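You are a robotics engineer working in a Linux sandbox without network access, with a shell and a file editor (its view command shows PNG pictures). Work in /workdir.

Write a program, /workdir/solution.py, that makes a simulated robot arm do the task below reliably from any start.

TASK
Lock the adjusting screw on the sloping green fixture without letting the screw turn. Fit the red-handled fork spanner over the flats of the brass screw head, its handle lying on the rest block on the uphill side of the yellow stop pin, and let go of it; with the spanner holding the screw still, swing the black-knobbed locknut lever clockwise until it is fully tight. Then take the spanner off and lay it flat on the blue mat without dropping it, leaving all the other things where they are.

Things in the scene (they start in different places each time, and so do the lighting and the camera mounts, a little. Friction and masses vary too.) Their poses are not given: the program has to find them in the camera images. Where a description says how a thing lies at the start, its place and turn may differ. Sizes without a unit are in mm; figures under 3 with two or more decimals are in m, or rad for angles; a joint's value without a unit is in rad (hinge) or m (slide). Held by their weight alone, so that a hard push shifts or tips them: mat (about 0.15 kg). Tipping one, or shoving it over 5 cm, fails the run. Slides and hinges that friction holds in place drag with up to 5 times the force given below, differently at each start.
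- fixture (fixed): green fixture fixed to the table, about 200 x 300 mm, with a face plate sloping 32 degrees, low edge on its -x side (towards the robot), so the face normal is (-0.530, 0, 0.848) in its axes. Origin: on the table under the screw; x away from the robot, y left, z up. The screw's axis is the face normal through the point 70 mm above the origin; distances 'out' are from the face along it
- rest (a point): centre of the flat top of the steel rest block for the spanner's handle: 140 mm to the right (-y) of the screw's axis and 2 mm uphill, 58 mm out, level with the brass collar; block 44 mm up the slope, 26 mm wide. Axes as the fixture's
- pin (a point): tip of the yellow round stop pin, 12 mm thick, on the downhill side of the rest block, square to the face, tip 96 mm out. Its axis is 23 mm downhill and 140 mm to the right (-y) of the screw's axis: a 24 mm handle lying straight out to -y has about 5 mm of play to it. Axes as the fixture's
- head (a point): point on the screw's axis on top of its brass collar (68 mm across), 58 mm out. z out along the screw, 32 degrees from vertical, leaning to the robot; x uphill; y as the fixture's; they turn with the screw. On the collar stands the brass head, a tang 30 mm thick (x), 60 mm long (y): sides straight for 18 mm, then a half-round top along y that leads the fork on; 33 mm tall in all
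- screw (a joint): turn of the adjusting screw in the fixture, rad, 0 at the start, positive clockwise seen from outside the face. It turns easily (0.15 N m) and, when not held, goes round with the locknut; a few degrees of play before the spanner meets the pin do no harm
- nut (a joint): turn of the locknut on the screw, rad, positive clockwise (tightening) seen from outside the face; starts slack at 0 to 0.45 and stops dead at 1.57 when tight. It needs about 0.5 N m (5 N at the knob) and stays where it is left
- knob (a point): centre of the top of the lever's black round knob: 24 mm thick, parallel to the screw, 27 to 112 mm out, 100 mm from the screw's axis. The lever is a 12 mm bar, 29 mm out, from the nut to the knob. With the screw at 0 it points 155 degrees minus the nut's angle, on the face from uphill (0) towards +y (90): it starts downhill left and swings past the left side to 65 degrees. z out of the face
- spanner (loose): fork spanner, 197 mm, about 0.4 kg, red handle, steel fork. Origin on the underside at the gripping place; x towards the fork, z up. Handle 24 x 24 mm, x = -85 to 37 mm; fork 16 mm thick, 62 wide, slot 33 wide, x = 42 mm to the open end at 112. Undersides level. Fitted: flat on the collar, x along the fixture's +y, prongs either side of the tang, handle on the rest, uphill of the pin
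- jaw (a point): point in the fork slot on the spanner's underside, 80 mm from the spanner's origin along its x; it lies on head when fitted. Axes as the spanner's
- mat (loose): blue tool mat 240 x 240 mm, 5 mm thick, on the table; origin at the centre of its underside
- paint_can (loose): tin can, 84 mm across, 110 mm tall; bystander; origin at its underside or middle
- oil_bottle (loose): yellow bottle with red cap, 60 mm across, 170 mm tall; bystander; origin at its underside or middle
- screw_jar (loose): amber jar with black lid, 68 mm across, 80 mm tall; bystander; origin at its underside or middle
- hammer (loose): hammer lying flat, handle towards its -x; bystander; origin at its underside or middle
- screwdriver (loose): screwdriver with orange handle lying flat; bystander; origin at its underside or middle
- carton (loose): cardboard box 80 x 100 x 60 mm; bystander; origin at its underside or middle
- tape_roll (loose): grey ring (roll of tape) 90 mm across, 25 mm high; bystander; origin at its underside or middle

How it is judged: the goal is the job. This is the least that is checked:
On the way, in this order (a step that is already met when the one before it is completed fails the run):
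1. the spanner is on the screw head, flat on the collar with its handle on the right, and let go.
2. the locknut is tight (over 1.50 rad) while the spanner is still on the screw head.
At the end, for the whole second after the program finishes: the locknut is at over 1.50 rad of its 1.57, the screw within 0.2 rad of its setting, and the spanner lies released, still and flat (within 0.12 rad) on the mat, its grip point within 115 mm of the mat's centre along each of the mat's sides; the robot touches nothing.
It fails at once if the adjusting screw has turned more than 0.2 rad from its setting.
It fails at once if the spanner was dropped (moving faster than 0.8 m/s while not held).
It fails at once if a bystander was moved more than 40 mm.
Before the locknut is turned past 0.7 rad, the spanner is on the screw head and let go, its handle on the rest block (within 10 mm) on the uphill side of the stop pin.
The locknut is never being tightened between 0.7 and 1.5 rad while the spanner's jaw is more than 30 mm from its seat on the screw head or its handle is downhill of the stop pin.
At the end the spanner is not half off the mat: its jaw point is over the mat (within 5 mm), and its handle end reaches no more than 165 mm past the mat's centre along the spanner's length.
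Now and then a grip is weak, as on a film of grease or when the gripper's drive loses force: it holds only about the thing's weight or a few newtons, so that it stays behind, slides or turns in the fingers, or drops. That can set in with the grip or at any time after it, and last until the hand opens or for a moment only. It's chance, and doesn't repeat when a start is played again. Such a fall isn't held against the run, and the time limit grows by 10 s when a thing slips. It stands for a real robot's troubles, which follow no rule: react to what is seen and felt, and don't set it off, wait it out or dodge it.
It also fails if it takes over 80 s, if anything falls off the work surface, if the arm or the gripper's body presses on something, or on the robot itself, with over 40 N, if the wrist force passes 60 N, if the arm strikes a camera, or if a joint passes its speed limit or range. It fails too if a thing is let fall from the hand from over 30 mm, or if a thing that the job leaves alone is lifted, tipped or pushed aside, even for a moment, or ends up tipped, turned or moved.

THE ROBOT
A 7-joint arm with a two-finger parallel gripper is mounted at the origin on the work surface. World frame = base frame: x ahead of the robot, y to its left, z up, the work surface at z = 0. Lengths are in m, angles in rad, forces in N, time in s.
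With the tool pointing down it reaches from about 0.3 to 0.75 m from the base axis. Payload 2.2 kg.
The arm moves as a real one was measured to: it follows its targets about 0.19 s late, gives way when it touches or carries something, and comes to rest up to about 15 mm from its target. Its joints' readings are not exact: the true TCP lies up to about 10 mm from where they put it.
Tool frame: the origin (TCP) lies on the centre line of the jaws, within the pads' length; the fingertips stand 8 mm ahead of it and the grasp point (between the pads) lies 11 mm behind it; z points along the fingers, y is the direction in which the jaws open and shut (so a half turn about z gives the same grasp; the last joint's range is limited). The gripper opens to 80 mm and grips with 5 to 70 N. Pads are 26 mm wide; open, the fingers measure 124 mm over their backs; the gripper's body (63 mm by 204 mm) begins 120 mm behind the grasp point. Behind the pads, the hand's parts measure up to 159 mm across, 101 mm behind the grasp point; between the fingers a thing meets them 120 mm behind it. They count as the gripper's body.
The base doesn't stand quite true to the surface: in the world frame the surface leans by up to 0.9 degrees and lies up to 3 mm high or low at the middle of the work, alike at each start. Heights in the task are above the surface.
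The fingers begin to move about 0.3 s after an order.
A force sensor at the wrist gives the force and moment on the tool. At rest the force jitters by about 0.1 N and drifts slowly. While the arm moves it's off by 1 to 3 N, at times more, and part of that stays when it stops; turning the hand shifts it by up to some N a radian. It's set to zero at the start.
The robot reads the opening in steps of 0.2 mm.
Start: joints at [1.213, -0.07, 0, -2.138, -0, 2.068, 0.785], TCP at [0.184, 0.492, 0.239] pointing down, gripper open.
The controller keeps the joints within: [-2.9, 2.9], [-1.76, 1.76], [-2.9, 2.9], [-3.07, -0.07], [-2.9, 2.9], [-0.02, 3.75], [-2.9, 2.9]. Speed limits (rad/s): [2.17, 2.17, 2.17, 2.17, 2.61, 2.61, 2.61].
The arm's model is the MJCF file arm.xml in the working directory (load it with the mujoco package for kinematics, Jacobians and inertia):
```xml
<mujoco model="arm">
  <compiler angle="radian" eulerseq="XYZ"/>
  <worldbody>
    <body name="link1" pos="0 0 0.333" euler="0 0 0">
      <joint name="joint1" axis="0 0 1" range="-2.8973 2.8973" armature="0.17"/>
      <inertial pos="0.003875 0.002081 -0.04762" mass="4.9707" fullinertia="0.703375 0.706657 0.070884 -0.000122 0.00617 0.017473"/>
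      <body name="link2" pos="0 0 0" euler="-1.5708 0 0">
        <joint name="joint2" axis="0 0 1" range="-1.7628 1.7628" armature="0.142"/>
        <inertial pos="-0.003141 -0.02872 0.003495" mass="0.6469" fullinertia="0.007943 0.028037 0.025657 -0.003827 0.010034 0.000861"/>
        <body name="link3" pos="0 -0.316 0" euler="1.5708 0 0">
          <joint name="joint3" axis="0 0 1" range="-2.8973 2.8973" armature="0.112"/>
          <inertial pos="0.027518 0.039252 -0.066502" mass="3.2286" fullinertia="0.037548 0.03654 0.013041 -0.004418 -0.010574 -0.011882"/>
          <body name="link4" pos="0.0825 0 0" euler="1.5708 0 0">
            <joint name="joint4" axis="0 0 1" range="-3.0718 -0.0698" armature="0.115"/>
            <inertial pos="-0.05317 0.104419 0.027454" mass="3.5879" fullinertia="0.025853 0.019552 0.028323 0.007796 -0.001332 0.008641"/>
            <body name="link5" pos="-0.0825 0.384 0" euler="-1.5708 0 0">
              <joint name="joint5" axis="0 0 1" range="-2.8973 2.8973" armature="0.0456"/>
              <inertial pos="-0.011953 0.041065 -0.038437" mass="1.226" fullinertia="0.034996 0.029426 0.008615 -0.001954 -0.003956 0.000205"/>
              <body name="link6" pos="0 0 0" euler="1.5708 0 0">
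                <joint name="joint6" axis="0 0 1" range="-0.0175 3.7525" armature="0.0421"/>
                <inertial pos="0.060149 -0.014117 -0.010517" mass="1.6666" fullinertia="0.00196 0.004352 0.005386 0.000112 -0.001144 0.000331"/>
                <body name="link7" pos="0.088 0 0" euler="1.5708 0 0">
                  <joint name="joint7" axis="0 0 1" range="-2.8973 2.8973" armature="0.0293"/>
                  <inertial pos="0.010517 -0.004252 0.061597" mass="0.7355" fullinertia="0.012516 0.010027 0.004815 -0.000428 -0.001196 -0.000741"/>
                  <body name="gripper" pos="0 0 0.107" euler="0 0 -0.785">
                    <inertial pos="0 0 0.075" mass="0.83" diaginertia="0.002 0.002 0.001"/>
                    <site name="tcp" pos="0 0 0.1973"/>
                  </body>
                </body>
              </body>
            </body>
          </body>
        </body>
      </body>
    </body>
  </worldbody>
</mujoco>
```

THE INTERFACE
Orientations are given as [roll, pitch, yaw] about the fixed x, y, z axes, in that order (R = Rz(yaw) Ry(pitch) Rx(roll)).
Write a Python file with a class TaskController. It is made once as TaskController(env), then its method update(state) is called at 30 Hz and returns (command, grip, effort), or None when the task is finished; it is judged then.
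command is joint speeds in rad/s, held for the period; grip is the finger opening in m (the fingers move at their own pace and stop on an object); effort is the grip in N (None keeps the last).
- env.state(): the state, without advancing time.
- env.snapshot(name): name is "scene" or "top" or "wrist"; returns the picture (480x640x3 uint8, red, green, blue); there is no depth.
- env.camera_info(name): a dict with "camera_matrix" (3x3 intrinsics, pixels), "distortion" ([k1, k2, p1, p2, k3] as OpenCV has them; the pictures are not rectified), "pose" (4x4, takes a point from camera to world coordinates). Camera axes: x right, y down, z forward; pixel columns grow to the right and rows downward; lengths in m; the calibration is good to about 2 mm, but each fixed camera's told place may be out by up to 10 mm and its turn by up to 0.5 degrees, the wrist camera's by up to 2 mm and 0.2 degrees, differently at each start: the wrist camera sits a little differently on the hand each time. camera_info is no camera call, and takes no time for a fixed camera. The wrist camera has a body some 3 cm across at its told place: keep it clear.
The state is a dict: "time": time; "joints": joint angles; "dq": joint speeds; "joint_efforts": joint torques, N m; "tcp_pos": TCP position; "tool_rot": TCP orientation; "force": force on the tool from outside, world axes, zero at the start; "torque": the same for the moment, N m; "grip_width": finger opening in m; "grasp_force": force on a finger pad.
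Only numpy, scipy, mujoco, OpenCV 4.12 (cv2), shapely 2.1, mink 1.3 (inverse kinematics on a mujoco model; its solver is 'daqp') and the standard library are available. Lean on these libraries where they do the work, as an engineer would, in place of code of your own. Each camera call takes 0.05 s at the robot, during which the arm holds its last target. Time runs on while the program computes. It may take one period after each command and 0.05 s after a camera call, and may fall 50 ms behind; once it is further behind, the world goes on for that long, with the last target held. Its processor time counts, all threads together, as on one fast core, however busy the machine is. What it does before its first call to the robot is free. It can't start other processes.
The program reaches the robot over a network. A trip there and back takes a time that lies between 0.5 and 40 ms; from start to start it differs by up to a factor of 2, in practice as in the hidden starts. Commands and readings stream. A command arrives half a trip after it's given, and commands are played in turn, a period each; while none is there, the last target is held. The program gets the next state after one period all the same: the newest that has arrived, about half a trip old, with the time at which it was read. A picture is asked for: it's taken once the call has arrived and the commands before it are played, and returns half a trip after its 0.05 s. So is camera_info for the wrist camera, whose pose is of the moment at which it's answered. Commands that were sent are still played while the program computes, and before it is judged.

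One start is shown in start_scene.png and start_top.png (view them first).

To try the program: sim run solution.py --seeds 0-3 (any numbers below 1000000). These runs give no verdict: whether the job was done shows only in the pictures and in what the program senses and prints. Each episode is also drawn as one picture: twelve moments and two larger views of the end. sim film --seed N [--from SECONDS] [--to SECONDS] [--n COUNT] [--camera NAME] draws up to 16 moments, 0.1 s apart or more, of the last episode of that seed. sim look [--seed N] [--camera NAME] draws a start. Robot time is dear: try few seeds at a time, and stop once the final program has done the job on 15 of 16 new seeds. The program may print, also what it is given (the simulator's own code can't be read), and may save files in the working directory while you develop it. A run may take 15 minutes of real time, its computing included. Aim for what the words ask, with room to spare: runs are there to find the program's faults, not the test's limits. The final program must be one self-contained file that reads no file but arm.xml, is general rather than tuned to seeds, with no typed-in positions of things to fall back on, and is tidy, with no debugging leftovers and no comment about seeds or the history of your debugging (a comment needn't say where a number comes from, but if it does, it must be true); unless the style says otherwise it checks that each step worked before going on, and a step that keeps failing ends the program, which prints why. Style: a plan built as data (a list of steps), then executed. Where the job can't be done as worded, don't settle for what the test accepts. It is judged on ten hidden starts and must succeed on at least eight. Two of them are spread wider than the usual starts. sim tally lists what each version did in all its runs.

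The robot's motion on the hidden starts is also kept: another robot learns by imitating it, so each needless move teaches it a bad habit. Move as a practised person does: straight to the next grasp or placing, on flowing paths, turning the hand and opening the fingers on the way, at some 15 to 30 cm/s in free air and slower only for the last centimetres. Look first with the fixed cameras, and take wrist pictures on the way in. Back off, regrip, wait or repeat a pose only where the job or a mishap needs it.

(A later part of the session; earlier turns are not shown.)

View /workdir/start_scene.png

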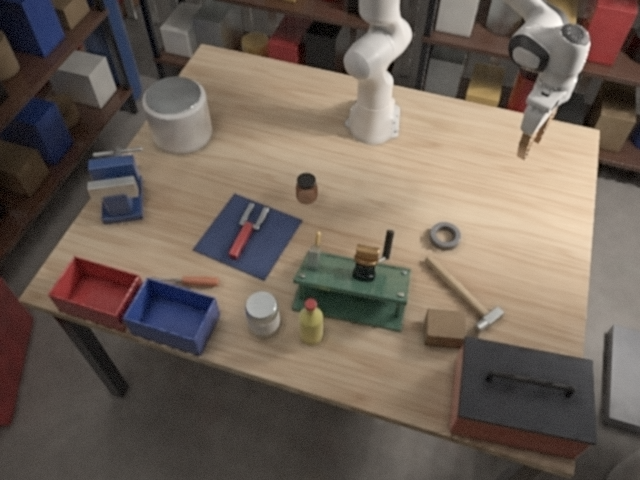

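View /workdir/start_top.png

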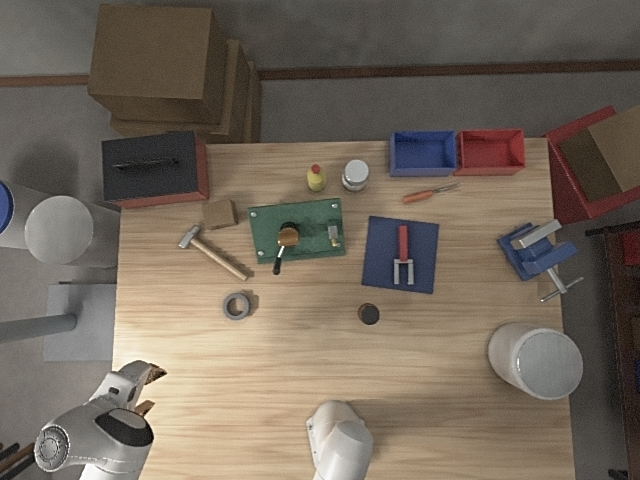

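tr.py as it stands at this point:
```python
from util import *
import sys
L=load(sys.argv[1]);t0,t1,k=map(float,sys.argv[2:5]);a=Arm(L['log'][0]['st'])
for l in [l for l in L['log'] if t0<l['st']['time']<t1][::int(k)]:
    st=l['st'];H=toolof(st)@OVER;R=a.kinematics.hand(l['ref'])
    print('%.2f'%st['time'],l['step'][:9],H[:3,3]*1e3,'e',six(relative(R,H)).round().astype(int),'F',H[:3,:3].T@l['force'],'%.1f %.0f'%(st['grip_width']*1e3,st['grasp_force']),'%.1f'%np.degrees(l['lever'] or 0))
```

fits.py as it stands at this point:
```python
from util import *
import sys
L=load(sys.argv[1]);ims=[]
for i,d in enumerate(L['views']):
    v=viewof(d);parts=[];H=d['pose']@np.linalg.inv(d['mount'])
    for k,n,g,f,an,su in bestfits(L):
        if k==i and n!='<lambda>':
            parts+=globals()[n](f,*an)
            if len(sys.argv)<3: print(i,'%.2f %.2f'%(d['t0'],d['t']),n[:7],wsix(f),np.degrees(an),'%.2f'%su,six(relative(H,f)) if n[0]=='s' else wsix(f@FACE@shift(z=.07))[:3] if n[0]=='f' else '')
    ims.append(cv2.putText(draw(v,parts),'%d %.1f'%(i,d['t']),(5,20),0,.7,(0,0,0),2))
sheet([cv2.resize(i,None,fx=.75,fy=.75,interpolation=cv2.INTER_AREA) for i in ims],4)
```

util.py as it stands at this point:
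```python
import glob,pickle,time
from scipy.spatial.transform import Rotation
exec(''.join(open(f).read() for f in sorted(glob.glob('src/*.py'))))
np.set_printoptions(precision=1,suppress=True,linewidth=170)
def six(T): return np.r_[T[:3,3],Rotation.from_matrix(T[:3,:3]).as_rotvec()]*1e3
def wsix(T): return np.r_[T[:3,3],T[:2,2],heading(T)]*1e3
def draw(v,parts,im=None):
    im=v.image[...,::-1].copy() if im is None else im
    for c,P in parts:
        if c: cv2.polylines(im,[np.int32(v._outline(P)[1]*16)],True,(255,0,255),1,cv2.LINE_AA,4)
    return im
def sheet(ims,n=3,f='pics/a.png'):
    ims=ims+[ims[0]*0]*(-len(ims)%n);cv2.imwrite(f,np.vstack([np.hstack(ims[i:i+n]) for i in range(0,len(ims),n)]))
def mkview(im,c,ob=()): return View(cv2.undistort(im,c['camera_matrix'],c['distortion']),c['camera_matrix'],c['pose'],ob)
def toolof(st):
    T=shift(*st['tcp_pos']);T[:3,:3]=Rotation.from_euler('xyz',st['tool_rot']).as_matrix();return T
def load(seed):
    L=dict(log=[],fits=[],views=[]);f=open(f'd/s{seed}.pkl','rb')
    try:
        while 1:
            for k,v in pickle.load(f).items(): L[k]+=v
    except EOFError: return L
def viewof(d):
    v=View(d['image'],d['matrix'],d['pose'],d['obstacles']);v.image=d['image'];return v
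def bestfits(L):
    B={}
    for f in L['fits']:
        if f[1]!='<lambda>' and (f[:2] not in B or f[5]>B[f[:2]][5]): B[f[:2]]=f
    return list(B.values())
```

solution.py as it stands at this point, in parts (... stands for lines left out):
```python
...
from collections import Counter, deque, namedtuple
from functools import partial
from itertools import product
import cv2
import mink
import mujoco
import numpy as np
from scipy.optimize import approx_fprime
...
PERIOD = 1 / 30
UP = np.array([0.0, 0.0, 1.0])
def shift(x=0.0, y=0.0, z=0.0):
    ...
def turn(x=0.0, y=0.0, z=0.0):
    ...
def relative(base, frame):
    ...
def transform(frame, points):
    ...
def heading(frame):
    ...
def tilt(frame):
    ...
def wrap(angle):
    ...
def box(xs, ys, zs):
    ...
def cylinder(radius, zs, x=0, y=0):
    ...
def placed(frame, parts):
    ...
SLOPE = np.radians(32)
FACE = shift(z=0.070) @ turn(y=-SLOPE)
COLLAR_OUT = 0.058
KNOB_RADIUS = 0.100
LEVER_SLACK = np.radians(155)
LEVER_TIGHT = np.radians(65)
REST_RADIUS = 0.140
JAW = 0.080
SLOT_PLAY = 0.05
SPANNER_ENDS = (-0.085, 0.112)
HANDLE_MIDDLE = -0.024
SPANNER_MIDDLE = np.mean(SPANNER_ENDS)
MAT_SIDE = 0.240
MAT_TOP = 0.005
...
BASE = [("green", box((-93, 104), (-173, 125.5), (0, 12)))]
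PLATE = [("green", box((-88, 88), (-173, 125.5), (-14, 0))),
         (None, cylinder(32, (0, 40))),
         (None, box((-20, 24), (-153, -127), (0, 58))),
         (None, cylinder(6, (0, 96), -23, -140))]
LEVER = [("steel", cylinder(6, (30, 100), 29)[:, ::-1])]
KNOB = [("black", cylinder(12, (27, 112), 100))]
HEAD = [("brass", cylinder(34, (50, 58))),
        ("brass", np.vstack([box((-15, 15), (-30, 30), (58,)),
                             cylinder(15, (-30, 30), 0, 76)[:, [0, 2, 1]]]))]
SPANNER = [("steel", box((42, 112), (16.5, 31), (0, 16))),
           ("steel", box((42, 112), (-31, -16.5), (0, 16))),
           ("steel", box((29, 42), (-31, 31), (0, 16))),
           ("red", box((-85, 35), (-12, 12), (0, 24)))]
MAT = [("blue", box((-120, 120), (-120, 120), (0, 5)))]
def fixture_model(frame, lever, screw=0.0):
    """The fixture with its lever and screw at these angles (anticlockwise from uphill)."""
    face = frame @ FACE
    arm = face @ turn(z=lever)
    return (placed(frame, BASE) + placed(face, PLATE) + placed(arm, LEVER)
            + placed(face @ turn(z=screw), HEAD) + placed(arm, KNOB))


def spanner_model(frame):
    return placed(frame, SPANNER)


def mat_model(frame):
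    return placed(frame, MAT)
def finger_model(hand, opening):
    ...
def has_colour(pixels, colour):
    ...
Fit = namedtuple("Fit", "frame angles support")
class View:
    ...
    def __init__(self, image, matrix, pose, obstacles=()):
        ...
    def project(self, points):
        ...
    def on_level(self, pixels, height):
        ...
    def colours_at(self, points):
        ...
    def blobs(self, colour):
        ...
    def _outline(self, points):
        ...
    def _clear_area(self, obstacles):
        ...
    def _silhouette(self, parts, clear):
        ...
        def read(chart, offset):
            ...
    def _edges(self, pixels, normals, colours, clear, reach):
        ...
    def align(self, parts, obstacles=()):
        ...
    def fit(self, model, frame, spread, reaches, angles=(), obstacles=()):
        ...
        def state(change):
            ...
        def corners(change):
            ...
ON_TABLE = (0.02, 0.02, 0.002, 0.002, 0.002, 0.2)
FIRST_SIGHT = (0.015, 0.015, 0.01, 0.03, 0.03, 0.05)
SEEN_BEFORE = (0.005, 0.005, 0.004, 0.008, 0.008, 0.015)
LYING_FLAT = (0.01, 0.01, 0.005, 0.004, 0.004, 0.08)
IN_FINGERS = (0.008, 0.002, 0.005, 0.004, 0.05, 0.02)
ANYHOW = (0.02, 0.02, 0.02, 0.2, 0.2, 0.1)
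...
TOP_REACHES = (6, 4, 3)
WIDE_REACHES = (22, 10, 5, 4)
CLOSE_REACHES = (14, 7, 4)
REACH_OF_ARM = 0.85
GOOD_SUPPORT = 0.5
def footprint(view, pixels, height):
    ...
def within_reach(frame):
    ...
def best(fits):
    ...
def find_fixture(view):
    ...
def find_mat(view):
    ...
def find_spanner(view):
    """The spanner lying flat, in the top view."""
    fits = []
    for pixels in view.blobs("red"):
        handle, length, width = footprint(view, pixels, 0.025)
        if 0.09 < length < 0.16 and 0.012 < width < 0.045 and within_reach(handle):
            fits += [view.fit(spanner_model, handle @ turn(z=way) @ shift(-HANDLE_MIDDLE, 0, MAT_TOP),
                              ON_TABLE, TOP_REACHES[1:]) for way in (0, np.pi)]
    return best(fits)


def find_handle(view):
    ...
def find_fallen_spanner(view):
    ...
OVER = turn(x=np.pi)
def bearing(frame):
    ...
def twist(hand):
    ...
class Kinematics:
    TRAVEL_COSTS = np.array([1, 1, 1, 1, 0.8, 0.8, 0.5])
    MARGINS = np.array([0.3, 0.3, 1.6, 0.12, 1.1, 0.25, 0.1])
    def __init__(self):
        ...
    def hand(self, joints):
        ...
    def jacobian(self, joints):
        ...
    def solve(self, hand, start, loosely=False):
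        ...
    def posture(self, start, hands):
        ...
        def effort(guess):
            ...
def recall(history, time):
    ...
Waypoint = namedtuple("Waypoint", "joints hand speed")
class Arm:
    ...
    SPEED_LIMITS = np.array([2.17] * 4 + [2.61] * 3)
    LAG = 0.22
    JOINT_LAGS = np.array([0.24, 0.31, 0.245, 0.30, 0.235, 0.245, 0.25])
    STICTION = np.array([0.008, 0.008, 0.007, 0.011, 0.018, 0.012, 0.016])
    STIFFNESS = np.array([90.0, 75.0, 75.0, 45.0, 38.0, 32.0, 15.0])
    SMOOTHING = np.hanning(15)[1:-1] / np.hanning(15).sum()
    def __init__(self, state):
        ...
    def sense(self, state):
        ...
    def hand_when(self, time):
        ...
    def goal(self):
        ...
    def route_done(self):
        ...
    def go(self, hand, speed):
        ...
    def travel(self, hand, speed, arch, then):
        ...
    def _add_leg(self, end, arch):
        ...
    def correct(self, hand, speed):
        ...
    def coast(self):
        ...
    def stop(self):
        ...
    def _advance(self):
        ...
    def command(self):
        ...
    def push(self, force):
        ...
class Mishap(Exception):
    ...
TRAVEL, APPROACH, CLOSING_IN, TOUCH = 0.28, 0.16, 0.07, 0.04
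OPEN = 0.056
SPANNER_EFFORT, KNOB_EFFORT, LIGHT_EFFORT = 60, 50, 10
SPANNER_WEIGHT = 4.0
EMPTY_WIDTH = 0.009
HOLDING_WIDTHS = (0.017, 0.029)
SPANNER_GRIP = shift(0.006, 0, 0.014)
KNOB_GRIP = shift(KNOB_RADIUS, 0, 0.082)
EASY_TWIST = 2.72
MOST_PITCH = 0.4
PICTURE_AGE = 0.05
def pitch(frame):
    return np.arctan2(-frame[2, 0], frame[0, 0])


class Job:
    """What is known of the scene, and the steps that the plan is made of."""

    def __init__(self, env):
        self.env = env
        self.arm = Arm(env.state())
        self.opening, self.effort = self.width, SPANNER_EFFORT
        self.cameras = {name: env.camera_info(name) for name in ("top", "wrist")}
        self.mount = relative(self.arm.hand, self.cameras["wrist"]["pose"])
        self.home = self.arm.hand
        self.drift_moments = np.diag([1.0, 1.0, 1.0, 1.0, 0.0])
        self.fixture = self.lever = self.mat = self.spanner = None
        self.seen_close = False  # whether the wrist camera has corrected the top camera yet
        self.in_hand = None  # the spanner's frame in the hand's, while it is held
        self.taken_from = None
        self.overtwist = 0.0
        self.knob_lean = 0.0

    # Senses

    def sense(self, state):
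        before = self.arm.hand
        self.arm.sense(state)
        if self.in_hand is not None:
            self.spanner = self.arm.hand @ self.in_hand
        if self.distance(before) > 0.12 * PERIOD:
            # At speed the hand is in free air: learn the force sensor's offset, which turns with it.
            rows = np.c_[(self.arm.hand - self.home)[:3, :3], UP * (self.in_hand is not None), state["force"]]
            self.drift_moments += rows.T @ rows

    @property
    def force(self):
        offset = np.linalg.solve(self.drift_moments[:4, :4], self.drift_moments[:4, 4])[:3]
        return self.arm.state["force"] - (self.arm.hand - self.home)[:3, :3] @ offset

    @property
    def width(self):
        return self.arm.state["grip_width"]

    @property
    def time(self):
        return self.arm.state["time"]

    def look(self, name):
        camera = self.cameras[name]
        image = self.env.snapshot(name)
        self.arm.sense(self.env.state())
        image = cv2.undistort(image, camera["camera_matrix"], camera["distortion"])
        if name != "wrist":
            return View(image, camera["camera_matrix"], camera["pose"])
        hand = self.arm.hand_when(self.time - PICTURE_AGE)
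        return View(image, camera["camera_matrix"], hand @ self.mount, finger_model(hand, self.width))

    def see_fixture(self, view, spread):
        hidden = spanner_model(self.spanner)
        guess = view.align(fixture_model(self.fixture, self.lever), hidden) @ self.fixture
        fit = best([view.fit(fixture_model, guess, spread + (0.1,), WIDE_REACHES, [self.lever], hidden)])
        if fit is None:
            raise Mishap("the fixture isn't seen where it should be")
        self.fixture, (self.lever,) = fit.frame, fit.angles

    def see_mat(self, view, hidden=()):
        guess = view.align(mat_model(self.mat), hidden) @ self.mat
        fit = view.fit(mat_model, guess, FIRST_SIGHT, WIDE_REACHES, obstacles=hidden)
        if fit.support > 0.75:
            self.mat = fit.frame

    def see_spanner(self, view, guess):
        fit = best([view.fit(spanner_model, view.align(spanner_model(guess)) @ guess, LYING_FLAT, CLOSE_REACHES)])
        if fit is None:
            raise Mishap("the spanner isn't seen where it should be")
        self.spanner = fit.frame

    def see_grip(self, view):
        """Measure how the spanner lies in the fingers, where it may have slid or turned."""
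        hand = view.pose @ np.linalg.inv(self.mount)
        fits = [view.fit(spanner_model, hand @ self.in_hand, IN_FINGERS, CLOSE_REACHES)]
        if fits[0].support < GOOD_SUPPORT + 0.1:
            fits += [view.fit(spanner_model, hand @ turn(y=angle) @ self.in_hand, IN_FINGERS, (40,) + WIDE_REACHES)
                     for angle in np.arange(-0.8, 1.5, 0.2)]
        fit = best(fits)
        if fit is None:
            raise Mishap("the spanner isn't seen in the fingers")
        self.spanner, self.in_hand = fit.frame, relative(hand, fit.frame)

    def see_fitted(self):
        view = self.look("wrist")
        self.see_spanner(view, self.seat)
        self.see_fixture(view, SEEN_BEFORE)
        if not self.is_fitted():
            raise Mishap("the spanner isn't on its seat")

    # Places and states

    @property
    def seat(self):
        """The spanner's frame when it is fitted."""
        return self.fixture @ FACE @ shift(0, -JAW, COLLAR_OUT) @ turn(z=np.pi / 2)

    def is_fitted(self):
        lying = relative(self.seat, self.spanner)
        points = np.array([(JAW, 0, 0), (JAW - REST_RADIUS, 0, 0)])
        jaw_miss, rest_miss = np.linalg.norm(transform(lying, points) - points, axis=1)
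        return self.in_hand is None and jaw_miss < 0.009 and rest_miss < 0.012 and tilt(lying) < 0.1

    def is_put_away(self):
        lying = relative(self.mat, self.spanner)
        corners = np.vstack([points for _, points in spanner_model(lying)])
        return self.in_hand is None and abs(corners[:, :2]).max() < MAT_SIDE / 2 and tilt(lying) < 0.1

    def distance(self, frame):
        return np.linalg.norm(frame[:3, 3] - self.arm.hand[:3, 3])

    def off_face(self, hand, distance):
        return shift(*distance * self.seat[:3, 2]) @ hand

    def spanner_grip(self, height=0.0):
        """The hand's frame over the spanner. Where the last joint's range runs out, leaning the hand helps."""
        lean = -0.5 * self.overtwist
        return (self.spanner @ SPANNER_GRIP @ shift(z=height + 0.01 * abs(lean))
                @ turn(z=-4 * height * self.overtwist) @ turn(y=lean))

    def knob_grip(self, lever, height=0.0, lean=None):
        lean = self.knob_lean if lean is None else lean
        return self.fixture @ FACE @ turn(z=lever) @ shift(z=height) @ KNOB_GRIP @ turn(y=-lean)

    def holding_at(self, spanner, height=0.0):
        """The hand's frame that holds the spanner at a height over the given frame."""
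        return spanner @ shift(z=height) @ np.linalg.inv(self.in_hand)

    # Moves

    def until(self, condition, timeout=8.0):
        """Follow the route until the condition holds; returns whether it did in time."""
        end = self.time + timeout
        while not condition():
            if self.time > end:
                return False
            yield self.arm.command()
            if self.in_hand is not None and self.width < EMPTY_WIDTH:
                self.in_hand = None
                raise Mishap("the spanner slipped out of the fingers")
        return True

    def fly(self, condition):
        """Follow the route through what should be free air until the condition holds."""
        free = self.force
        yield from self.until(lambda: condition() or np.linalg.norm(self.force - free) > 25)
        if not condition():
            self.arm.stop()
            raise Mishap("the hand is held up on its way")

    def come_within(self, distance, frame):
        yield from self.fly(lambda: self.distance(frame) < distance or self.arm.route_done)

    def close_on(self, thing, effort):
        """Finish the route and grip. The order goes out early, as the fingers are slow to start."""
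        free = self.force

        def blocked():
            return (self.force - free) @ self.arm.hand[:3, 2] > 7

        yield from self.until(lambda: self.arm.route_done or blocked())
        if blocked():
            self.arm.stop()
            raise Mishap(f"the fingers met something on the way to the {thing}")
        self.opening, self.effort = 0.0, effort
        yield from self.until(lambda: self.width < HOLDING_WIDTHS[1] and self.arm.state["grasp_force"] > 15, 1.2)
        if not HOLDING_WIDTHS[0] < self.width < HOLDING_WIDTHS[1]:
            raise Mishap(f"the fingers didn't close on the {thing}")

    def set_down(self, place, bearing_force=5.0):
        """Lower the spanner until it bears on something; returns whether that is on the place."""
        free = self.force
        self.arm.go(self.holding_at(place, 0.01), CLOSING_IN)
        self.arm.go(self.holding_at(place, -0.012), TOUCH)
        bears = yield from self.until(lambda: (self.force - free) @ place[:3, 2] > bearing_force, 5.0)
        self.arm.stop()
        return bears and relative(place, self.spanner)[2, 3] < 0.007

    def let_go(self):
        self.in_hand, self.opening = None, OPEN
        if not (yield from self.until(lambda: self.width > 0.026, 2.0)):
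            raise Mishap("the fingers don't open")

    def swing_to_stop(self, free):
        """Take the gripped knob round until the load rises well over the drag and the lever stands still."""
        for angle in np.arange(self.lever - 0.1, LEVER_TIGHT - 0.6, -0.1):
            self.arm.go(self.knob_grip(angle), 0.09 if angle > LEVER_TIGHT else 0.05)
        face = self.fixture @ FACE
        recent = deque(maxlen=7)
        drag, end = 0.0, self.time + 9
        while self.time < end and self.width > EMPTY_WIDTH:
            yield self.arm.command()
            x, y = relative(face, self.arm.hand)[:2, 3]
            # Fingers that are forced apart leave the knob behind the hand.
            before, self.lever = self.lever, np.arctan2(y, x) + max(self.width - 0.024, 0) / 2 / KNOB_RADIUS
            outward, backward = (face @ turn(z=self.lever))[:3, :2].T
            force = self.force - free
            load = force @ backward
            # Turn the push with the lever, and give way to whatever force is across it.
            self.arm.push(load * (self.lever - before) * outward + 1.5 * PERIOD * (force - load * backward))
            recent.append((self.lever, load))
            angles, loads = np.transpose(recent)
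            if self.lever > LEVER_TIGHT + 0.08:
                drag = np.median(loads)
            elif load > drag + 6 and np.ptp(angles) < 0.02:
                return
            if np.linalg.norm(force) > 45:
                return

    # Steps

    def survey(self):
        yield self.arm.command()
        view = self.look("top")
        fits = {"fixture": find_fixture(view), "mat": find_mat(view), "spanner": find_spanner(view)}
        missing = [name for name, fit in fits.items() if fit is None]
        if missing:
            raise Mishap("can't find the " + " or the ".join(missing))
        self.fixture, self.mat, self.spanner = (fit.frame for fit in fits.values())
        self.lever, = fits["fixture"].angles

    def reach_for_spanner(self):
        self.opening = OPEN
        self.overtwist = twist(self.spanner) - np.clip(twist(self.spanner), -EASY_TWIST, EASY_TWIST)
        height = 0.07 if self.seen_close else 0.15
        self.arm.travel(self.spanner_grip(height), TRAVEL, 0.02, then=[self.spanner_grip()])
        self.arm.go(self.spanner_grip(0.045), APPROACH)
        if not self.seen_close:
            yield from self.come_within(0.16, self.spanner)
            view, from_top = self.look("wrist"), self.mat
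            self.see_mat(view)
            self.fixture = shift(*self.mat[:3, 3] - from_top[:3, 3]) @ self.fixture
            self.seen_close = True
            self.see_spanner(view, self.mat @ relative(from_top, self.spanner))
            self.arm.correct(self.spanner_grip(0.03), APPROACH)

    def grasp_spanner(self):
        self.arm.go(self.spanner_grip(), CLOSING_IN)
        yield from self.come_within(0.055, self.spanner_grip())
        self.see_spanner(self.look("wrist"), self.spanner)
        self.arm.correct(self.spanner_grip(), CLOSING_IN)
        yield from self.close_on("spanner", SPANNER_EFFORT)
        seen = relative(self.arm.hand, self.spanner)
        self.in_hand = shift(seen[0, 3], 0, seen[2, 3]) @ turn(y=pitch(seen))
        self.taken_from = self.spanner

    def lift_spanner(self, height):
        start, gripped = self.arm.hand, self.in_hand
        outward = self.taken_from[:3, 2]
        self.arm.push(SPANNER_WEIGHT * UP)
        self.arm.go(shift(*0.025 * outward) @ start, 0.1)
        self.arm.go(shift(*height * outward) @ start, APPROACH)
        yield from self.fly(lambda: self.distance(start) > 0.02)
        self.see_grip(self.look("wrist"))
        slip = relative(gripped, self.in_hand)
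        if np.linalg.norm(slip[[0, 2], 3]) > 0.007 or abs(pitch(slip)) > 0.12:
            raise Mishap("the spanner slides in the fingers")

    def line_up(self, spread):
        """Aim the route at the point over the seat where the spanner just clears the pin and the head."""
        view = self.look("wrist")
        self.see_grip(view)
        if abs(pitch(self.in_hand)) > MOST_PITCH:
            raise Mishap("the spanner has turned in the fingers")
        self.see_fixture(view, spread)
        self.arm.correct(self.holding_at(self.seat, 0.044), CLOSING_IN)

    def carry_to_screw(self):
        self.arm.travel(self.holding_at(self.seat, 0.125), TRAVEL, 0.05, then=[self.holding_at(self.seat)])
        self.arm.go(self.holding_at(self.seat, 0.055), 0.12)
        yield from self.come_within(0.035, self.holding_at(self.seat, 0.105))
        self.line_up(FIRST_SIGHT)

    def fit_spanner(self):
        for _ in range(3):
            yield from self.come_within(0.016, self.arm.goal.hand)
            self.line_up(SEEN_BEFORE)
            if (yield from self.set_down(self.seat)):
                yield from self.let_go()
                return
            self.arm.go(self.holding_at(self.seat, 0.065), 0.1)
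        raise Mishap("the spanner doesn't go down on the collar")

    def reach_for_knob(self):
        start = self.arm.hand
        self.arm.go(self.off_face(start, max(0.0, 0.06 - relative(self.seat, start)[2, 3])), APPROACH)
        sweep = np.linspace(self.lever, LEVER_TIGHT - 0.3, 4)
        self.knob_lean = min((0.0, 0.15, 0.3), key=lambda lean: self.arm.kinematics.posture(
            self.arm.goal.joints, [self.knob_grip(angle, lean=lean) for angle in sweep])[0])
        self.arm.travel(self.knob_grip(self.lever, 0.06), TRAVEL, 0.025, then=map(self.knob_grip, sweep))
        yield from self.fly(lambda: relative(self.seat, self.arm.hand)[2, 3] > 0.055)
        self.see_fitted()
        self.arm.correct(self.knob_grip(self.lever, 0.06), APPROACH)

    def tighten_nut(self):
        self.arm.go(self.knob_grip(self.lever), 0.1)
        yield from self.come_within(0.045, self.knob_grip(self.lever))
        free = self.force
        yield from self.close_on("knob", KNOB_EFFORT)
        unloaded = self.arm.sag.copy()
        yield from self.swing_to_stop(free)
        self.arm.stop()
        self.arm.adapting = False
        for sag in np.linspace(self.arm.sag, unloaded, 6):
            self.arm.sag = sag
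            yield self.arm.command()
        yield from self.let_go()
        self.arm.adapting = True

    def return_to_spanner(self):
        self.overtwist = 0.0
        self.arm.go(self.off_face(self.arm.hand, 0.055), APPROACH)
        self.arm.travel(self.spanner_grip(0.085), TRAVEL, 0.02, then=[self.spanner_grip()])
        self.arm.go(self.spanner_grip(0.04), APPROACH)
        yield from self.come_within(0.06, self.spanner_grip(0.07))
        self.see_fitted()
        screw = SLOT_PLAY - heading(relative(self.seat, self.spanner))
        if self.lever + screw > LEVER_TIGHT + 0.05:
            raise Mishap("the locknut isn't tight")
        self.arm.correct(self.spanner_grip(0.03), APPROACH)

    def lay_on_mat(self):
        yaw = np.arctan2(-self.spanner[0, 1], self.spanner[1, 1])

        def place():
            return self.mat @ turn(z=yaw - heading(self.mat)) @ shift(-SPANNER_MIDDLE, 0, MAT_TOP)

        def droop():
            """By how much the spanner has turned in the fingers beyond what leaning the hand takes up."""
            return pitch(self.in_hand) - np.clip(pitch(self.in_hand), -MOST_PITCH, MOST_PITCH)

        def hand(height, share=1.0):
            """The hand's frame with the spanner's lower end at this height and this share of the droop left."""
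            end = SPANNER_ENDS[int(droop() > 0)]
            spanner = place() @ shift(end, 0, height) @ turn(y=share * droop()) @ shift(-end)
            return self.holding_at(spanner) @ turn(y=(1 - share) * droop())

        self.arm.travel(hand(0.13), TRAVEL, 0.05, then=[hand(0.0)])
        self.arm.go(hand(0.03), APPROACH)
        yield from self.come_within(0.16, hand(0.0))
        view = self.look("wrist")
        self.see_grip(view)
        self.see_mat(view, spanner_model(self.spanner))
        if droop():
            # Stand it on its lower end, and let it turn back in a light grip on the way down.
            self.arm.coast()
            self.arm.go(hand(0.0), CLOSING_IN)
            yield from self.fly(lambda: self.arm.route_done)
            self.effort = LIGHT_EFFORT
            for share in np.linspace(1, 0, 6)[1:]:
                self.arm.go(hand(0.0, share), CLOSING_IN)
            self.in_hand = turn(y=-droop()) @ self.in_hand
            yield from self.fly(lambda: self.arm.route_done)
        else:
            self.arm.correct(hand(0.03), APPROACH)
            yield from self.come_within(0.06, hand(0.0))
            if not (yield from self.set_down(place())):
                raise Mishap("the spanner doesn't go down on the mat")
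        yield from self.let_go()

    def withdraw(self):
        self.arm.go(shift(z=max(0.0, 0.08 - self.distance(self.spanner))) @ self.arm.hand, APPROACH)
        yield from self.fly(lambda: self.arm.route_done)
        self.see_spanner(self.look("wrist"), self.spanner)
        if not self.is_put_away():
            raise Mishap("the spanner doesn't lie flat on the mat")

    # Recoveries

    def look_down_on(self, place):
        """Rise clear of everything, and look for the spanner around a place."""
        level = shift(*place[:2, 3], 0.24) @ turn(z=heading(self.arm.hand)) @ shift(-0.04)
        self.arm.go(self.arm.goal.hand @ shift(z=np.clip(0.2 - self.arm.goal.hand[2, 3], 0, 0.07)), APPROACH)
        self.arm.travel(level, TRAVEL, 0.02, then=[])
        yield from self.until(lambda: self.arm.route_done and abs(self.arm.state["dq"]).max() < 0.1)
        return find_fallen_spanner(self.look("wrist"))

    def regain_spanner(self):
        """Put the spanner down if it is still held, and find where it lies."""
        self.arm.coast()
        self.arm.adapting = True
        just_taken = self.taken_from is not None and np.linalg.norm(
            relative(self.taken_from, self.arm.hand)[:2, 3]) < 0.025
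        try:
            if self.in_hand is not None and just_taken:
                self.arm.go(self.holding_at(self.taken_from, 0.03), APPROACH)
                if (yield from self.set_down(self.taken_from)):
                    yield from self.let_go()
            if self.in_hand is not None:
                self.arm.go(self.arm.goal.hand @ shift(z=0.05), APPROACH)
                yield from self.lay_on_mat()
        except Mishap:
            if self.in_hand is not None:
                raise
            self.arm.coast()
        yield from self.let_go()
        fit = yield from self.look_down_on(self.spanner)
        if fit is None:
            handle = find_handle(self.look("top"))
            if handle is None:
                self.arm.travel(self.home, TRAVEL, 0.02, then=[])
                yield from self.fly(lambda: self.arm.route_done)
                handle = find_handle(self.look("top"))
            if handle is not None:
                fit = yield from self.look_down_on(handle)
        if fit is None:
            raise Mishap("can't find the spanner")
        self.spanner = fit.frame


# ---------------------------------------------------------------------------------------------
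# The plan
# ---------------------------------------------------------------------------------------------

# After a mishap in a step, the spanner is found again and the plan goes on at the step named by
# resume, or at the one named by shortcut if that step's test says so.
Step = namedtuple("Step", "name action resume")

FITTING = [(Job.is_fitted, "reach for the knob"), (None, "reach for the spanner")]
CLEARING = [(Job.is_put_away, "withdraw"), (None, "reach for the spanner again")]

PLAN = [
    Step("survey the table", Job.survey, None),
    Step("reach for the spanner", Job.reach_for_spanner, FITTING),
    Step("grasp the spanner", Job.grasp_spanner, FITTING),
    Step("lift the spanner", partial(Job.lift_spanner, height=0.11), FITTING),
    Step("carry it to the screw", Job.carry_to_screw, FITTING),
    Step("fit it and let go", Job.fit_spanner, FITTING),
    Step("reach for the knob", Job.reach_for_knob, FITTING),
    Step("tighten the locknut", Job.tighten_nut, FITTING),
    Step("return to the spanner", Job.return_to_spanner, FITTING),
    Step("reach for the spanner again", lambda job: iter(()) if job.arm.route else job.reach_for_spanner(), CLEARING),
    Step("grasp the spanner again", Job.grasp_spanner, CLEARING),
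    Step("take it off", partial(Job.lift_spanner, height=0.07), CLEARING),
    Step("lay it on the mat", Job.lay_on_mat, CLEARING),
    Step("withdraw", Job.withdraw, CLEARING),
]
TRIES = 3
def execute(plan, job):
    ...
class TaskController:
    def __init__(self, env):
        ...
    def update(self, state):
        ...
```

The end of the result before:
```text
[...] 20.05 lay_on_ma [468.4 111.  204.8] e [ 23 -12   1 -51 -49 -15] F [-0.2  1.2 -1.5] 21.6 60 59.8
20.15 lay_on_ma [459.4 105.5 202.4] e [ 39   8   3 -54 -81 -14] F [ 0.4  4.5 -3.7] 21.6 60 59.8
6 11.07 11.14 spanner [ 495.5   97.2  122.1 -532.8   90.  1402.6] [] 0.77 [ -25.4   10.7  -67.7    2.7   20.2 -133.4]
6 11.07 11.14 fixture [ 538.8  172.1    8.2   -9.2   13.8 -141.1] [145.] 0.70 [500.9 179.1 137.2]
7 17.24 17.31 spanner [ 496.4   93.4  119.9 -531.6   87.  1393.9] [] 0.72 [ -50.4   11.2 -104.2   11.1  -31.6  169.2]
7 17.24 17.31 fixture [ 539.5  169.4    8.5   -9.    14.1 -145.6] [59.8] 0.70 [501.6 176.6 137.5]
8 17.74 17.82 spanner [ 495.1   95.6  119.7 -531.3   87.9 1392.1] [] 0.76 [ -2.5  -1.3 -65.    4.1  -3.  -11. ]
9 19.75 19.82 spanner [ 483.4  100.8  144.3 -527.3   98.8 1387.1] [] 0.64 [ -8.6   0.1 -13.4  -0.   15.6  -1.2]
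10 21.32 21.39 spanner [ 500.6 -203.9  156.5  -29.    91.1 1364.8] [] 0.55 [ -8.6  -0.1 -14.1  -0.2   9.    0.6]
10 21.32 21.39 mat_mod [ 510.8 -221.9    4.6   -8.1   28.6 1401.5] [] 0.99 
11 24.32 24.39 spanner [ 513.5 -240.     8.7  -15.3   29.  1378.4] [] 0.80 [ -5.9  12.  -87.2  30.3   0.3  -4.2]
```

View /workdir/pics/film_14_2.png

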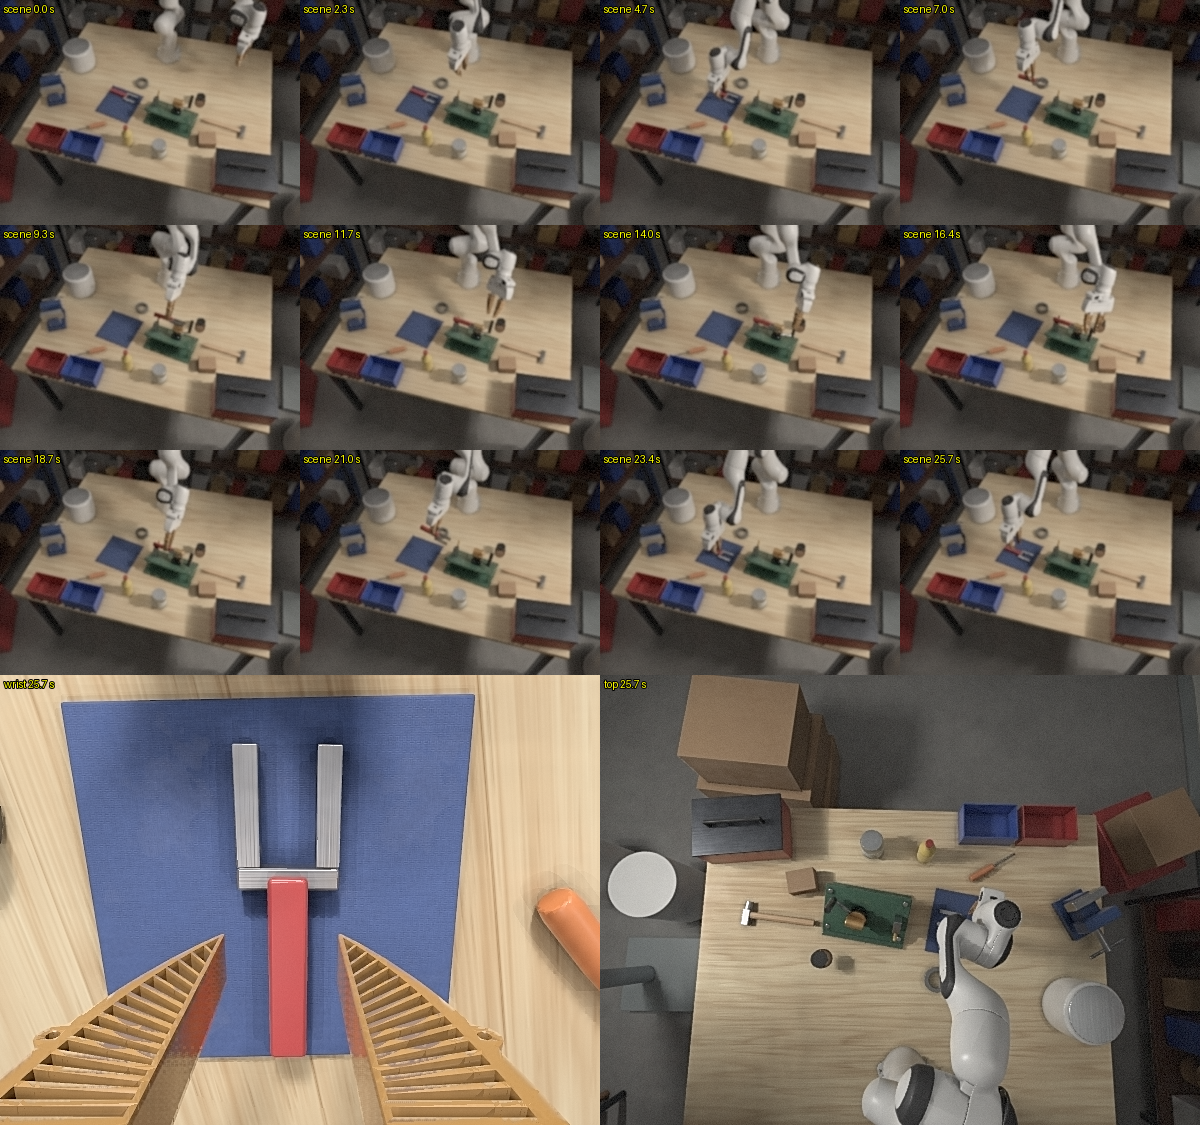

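```bash
cd /workdir; python tr.py 2 9.3 10.3 2; python fits.py 2 | sed -n 7,12p; for s in 4 5; do python - <<E
from util import *
L=load($s)['log']
for st in ('fit_spanner','lay_on_mat','lift_spanner'):
  print(st,[(round(l['st']['time'],2),round(float(np.linalg.norm(l['force'])))) for l in L if l['step']==st and np.linalg.norm(l['force'])>8])
E
done
cat > zoom.py <<'E'
from util import *
ims=[]
for s,k in ((3,3),(3,5),(2,10),(5,5),(4,4),(2,3)):
    L=load(s);v=viewof(L['views'][k]);f=[f for f in bestfits(L) if f[:2]==(k,'spanner_model')][0][3]
    parts=spanner_model(f);clear=v._clear_area([]);w,no,co=v._silhouette(parts,clear);P=v.project(w@np.vstack([p for _,p in parts]));g,ok=v._edges(P,no,co,clear,6)
    im=cv2.resize(v.image[:,160:480,::-1],None,fx=2,fy=2,interpolation=cv2.INTER_CUBIC)
    for p,q,o in zip(P,P+g[:,None]*no,ok):
        cv2.circle(im,np.int32(((p-(160,0))*2+.5)*16),20,(255,0,255),-1,cv2.LINE_AA,4)
        if o: cv2.circle(im,np.int32(((q-(160,0))*2+.5)*16),20,(0,255,255),-1,cv2.LINE_AA,4)
    ims.append(im)
sheet(ims)
E
python zoom.py
```

View /workdir/pics/a.png

```text
9.33 fit_spann [475.1 105.  163.9] e [ 0  0 17 -5  3  3] F [-0.1  2.  -2.8] 21.6 60 144.0
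9.40 fit_spann [477.6 103.7 159.4] e [-1  0 15 -5  4  3] F [ 0.   2.2 -2.6] 21.6 60 144.0
9.47 fit_spann [480.4 102.9 155.4] e [-1  0 13 -4  3  2] F [ 0.   2.1 -3.1] 21.6 60 144.0
9.53 fit_spann [482.3 102.6 151.2] e [-1  0 11 -1  2  3] F [-0.6  2.7 -3.2] 21.6 60 144.0
9.60 fit_spann [484.5 102.7 147.9] e [ 0  0 10  0  0  3] F [-0.4  2.7 -3.1] 21.6 60 144.0
9.67 fit_spann [486.4 102.8 144.9] e [0 0 9 1 0 3] F [ 0.3  3.  -2.6] 21.6 60 144.0
9.73 fit_spann [488.  102.8 142.3] e [0 0 9 1 0 3] F [-0.4  3.2 -2.8] 21.6 60 144.0
9.80 fit_spann [489.5 102.8 139.9] e [0 0 8 1 1 4] F [-0.2  3.2 -2.6] 21.6 60 144.0
9.87 fit_spann [490.9 102.8 137.7] e [0 0 7 1 2 4] F [ 0.1  3.3 -2.6] 21.6 60 144.0
9.93 fit_spann [492.1 102.9 135.8] e [0 0 0 0 0 0] F [-6.8 17.4 57.4] 21.6 60 144.0
10.00 fit_spann [492.  103.1 135.8] e [ 0  0  0 -5  4  2] F [-3.5  6.8 19.4] 21.6 60 144.0
10.07 fit_spann [492.2 103.1 136.1] e [ 0  0  0 -8  7  3] F [-1.4  7.7  9.1] 21.6 60 144.0
10.13 fit_spann [492.2 103.2 136. ] e [ 0  0  0 -8  7  3] F [-1.6  5.5 11.3] 21.6 60 144.0
10.20 fit_spann [492.2 103.2 136. ] e [ 0  0  0 -8  7  3] F [-1.8  5.7 12.1] 21.6 60 144.0
10.27 fit_spann [492.2 103.3 136. ] e [ 0  0  0 -8  7  3] F [-2.1  6.7 16.6] 22.1 21 144.0
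3 5.78 5.84 spanner [ 458.4 -230.1   29.2  -27.3   87.6 1384.5] [] 0.55 [ -6.1  -0.2 -12.2   0.9  53.9   7.4]
4 7.83 7.90 spanner [ 428.7   71.   222.1 -474.2   62.  1400.5] [] 0.68 [ -5.9  -0.2 -14.6   0.8  16.3   7.3]
4 7.83 7.90 fixture [ 540.5  166.2    9.8   -5.7   12.4 -150.7] [145.] 0.85 [503.1 173.4 138.9]
5 8.57 8.63 spanner [ 468.4   94.8  178.4 -534.1   95.8 1418.9] [] 0.62 [ -5.9  -0.2 -14.4   0.8  16.3   7.1]
5 8.57 8.63 fixture [ 539.8  169.1    8.9  -10.3   14.2 -148.2] [144.] 0.71 [501.8 176.4 137.7]
6 11.07 11.14 spanner [ 495.5   97.2  122.1 -532.8   90.  1402.6] [] 0.77 [ -25.4   10.7  -67.7    2.7   20.2 -133.4]
fit_spanner []
lay_on_mat []
lift_spanner [(20.07, 8), (20.21, 12), (20.24, 12), (20.27, 12), (20.31, 12), (20.34, 12), (20.38, 11), (20.41, 10), (20.44, 10), (20.48, 10), (20.51, 10), (20.54, 10), (20.57, 10), (20.61, 10), (20.64, 10), (20.68, 11)]
fit_spanner [(10.49, 8), (10.53, 10), (10.56, 10), (10.59, 10), (10.62, 10), (10.66, 10), (10.69, 10), (10.72, 10), (10.76, 10)]
lay_on_mat []
lift_spanner []
```

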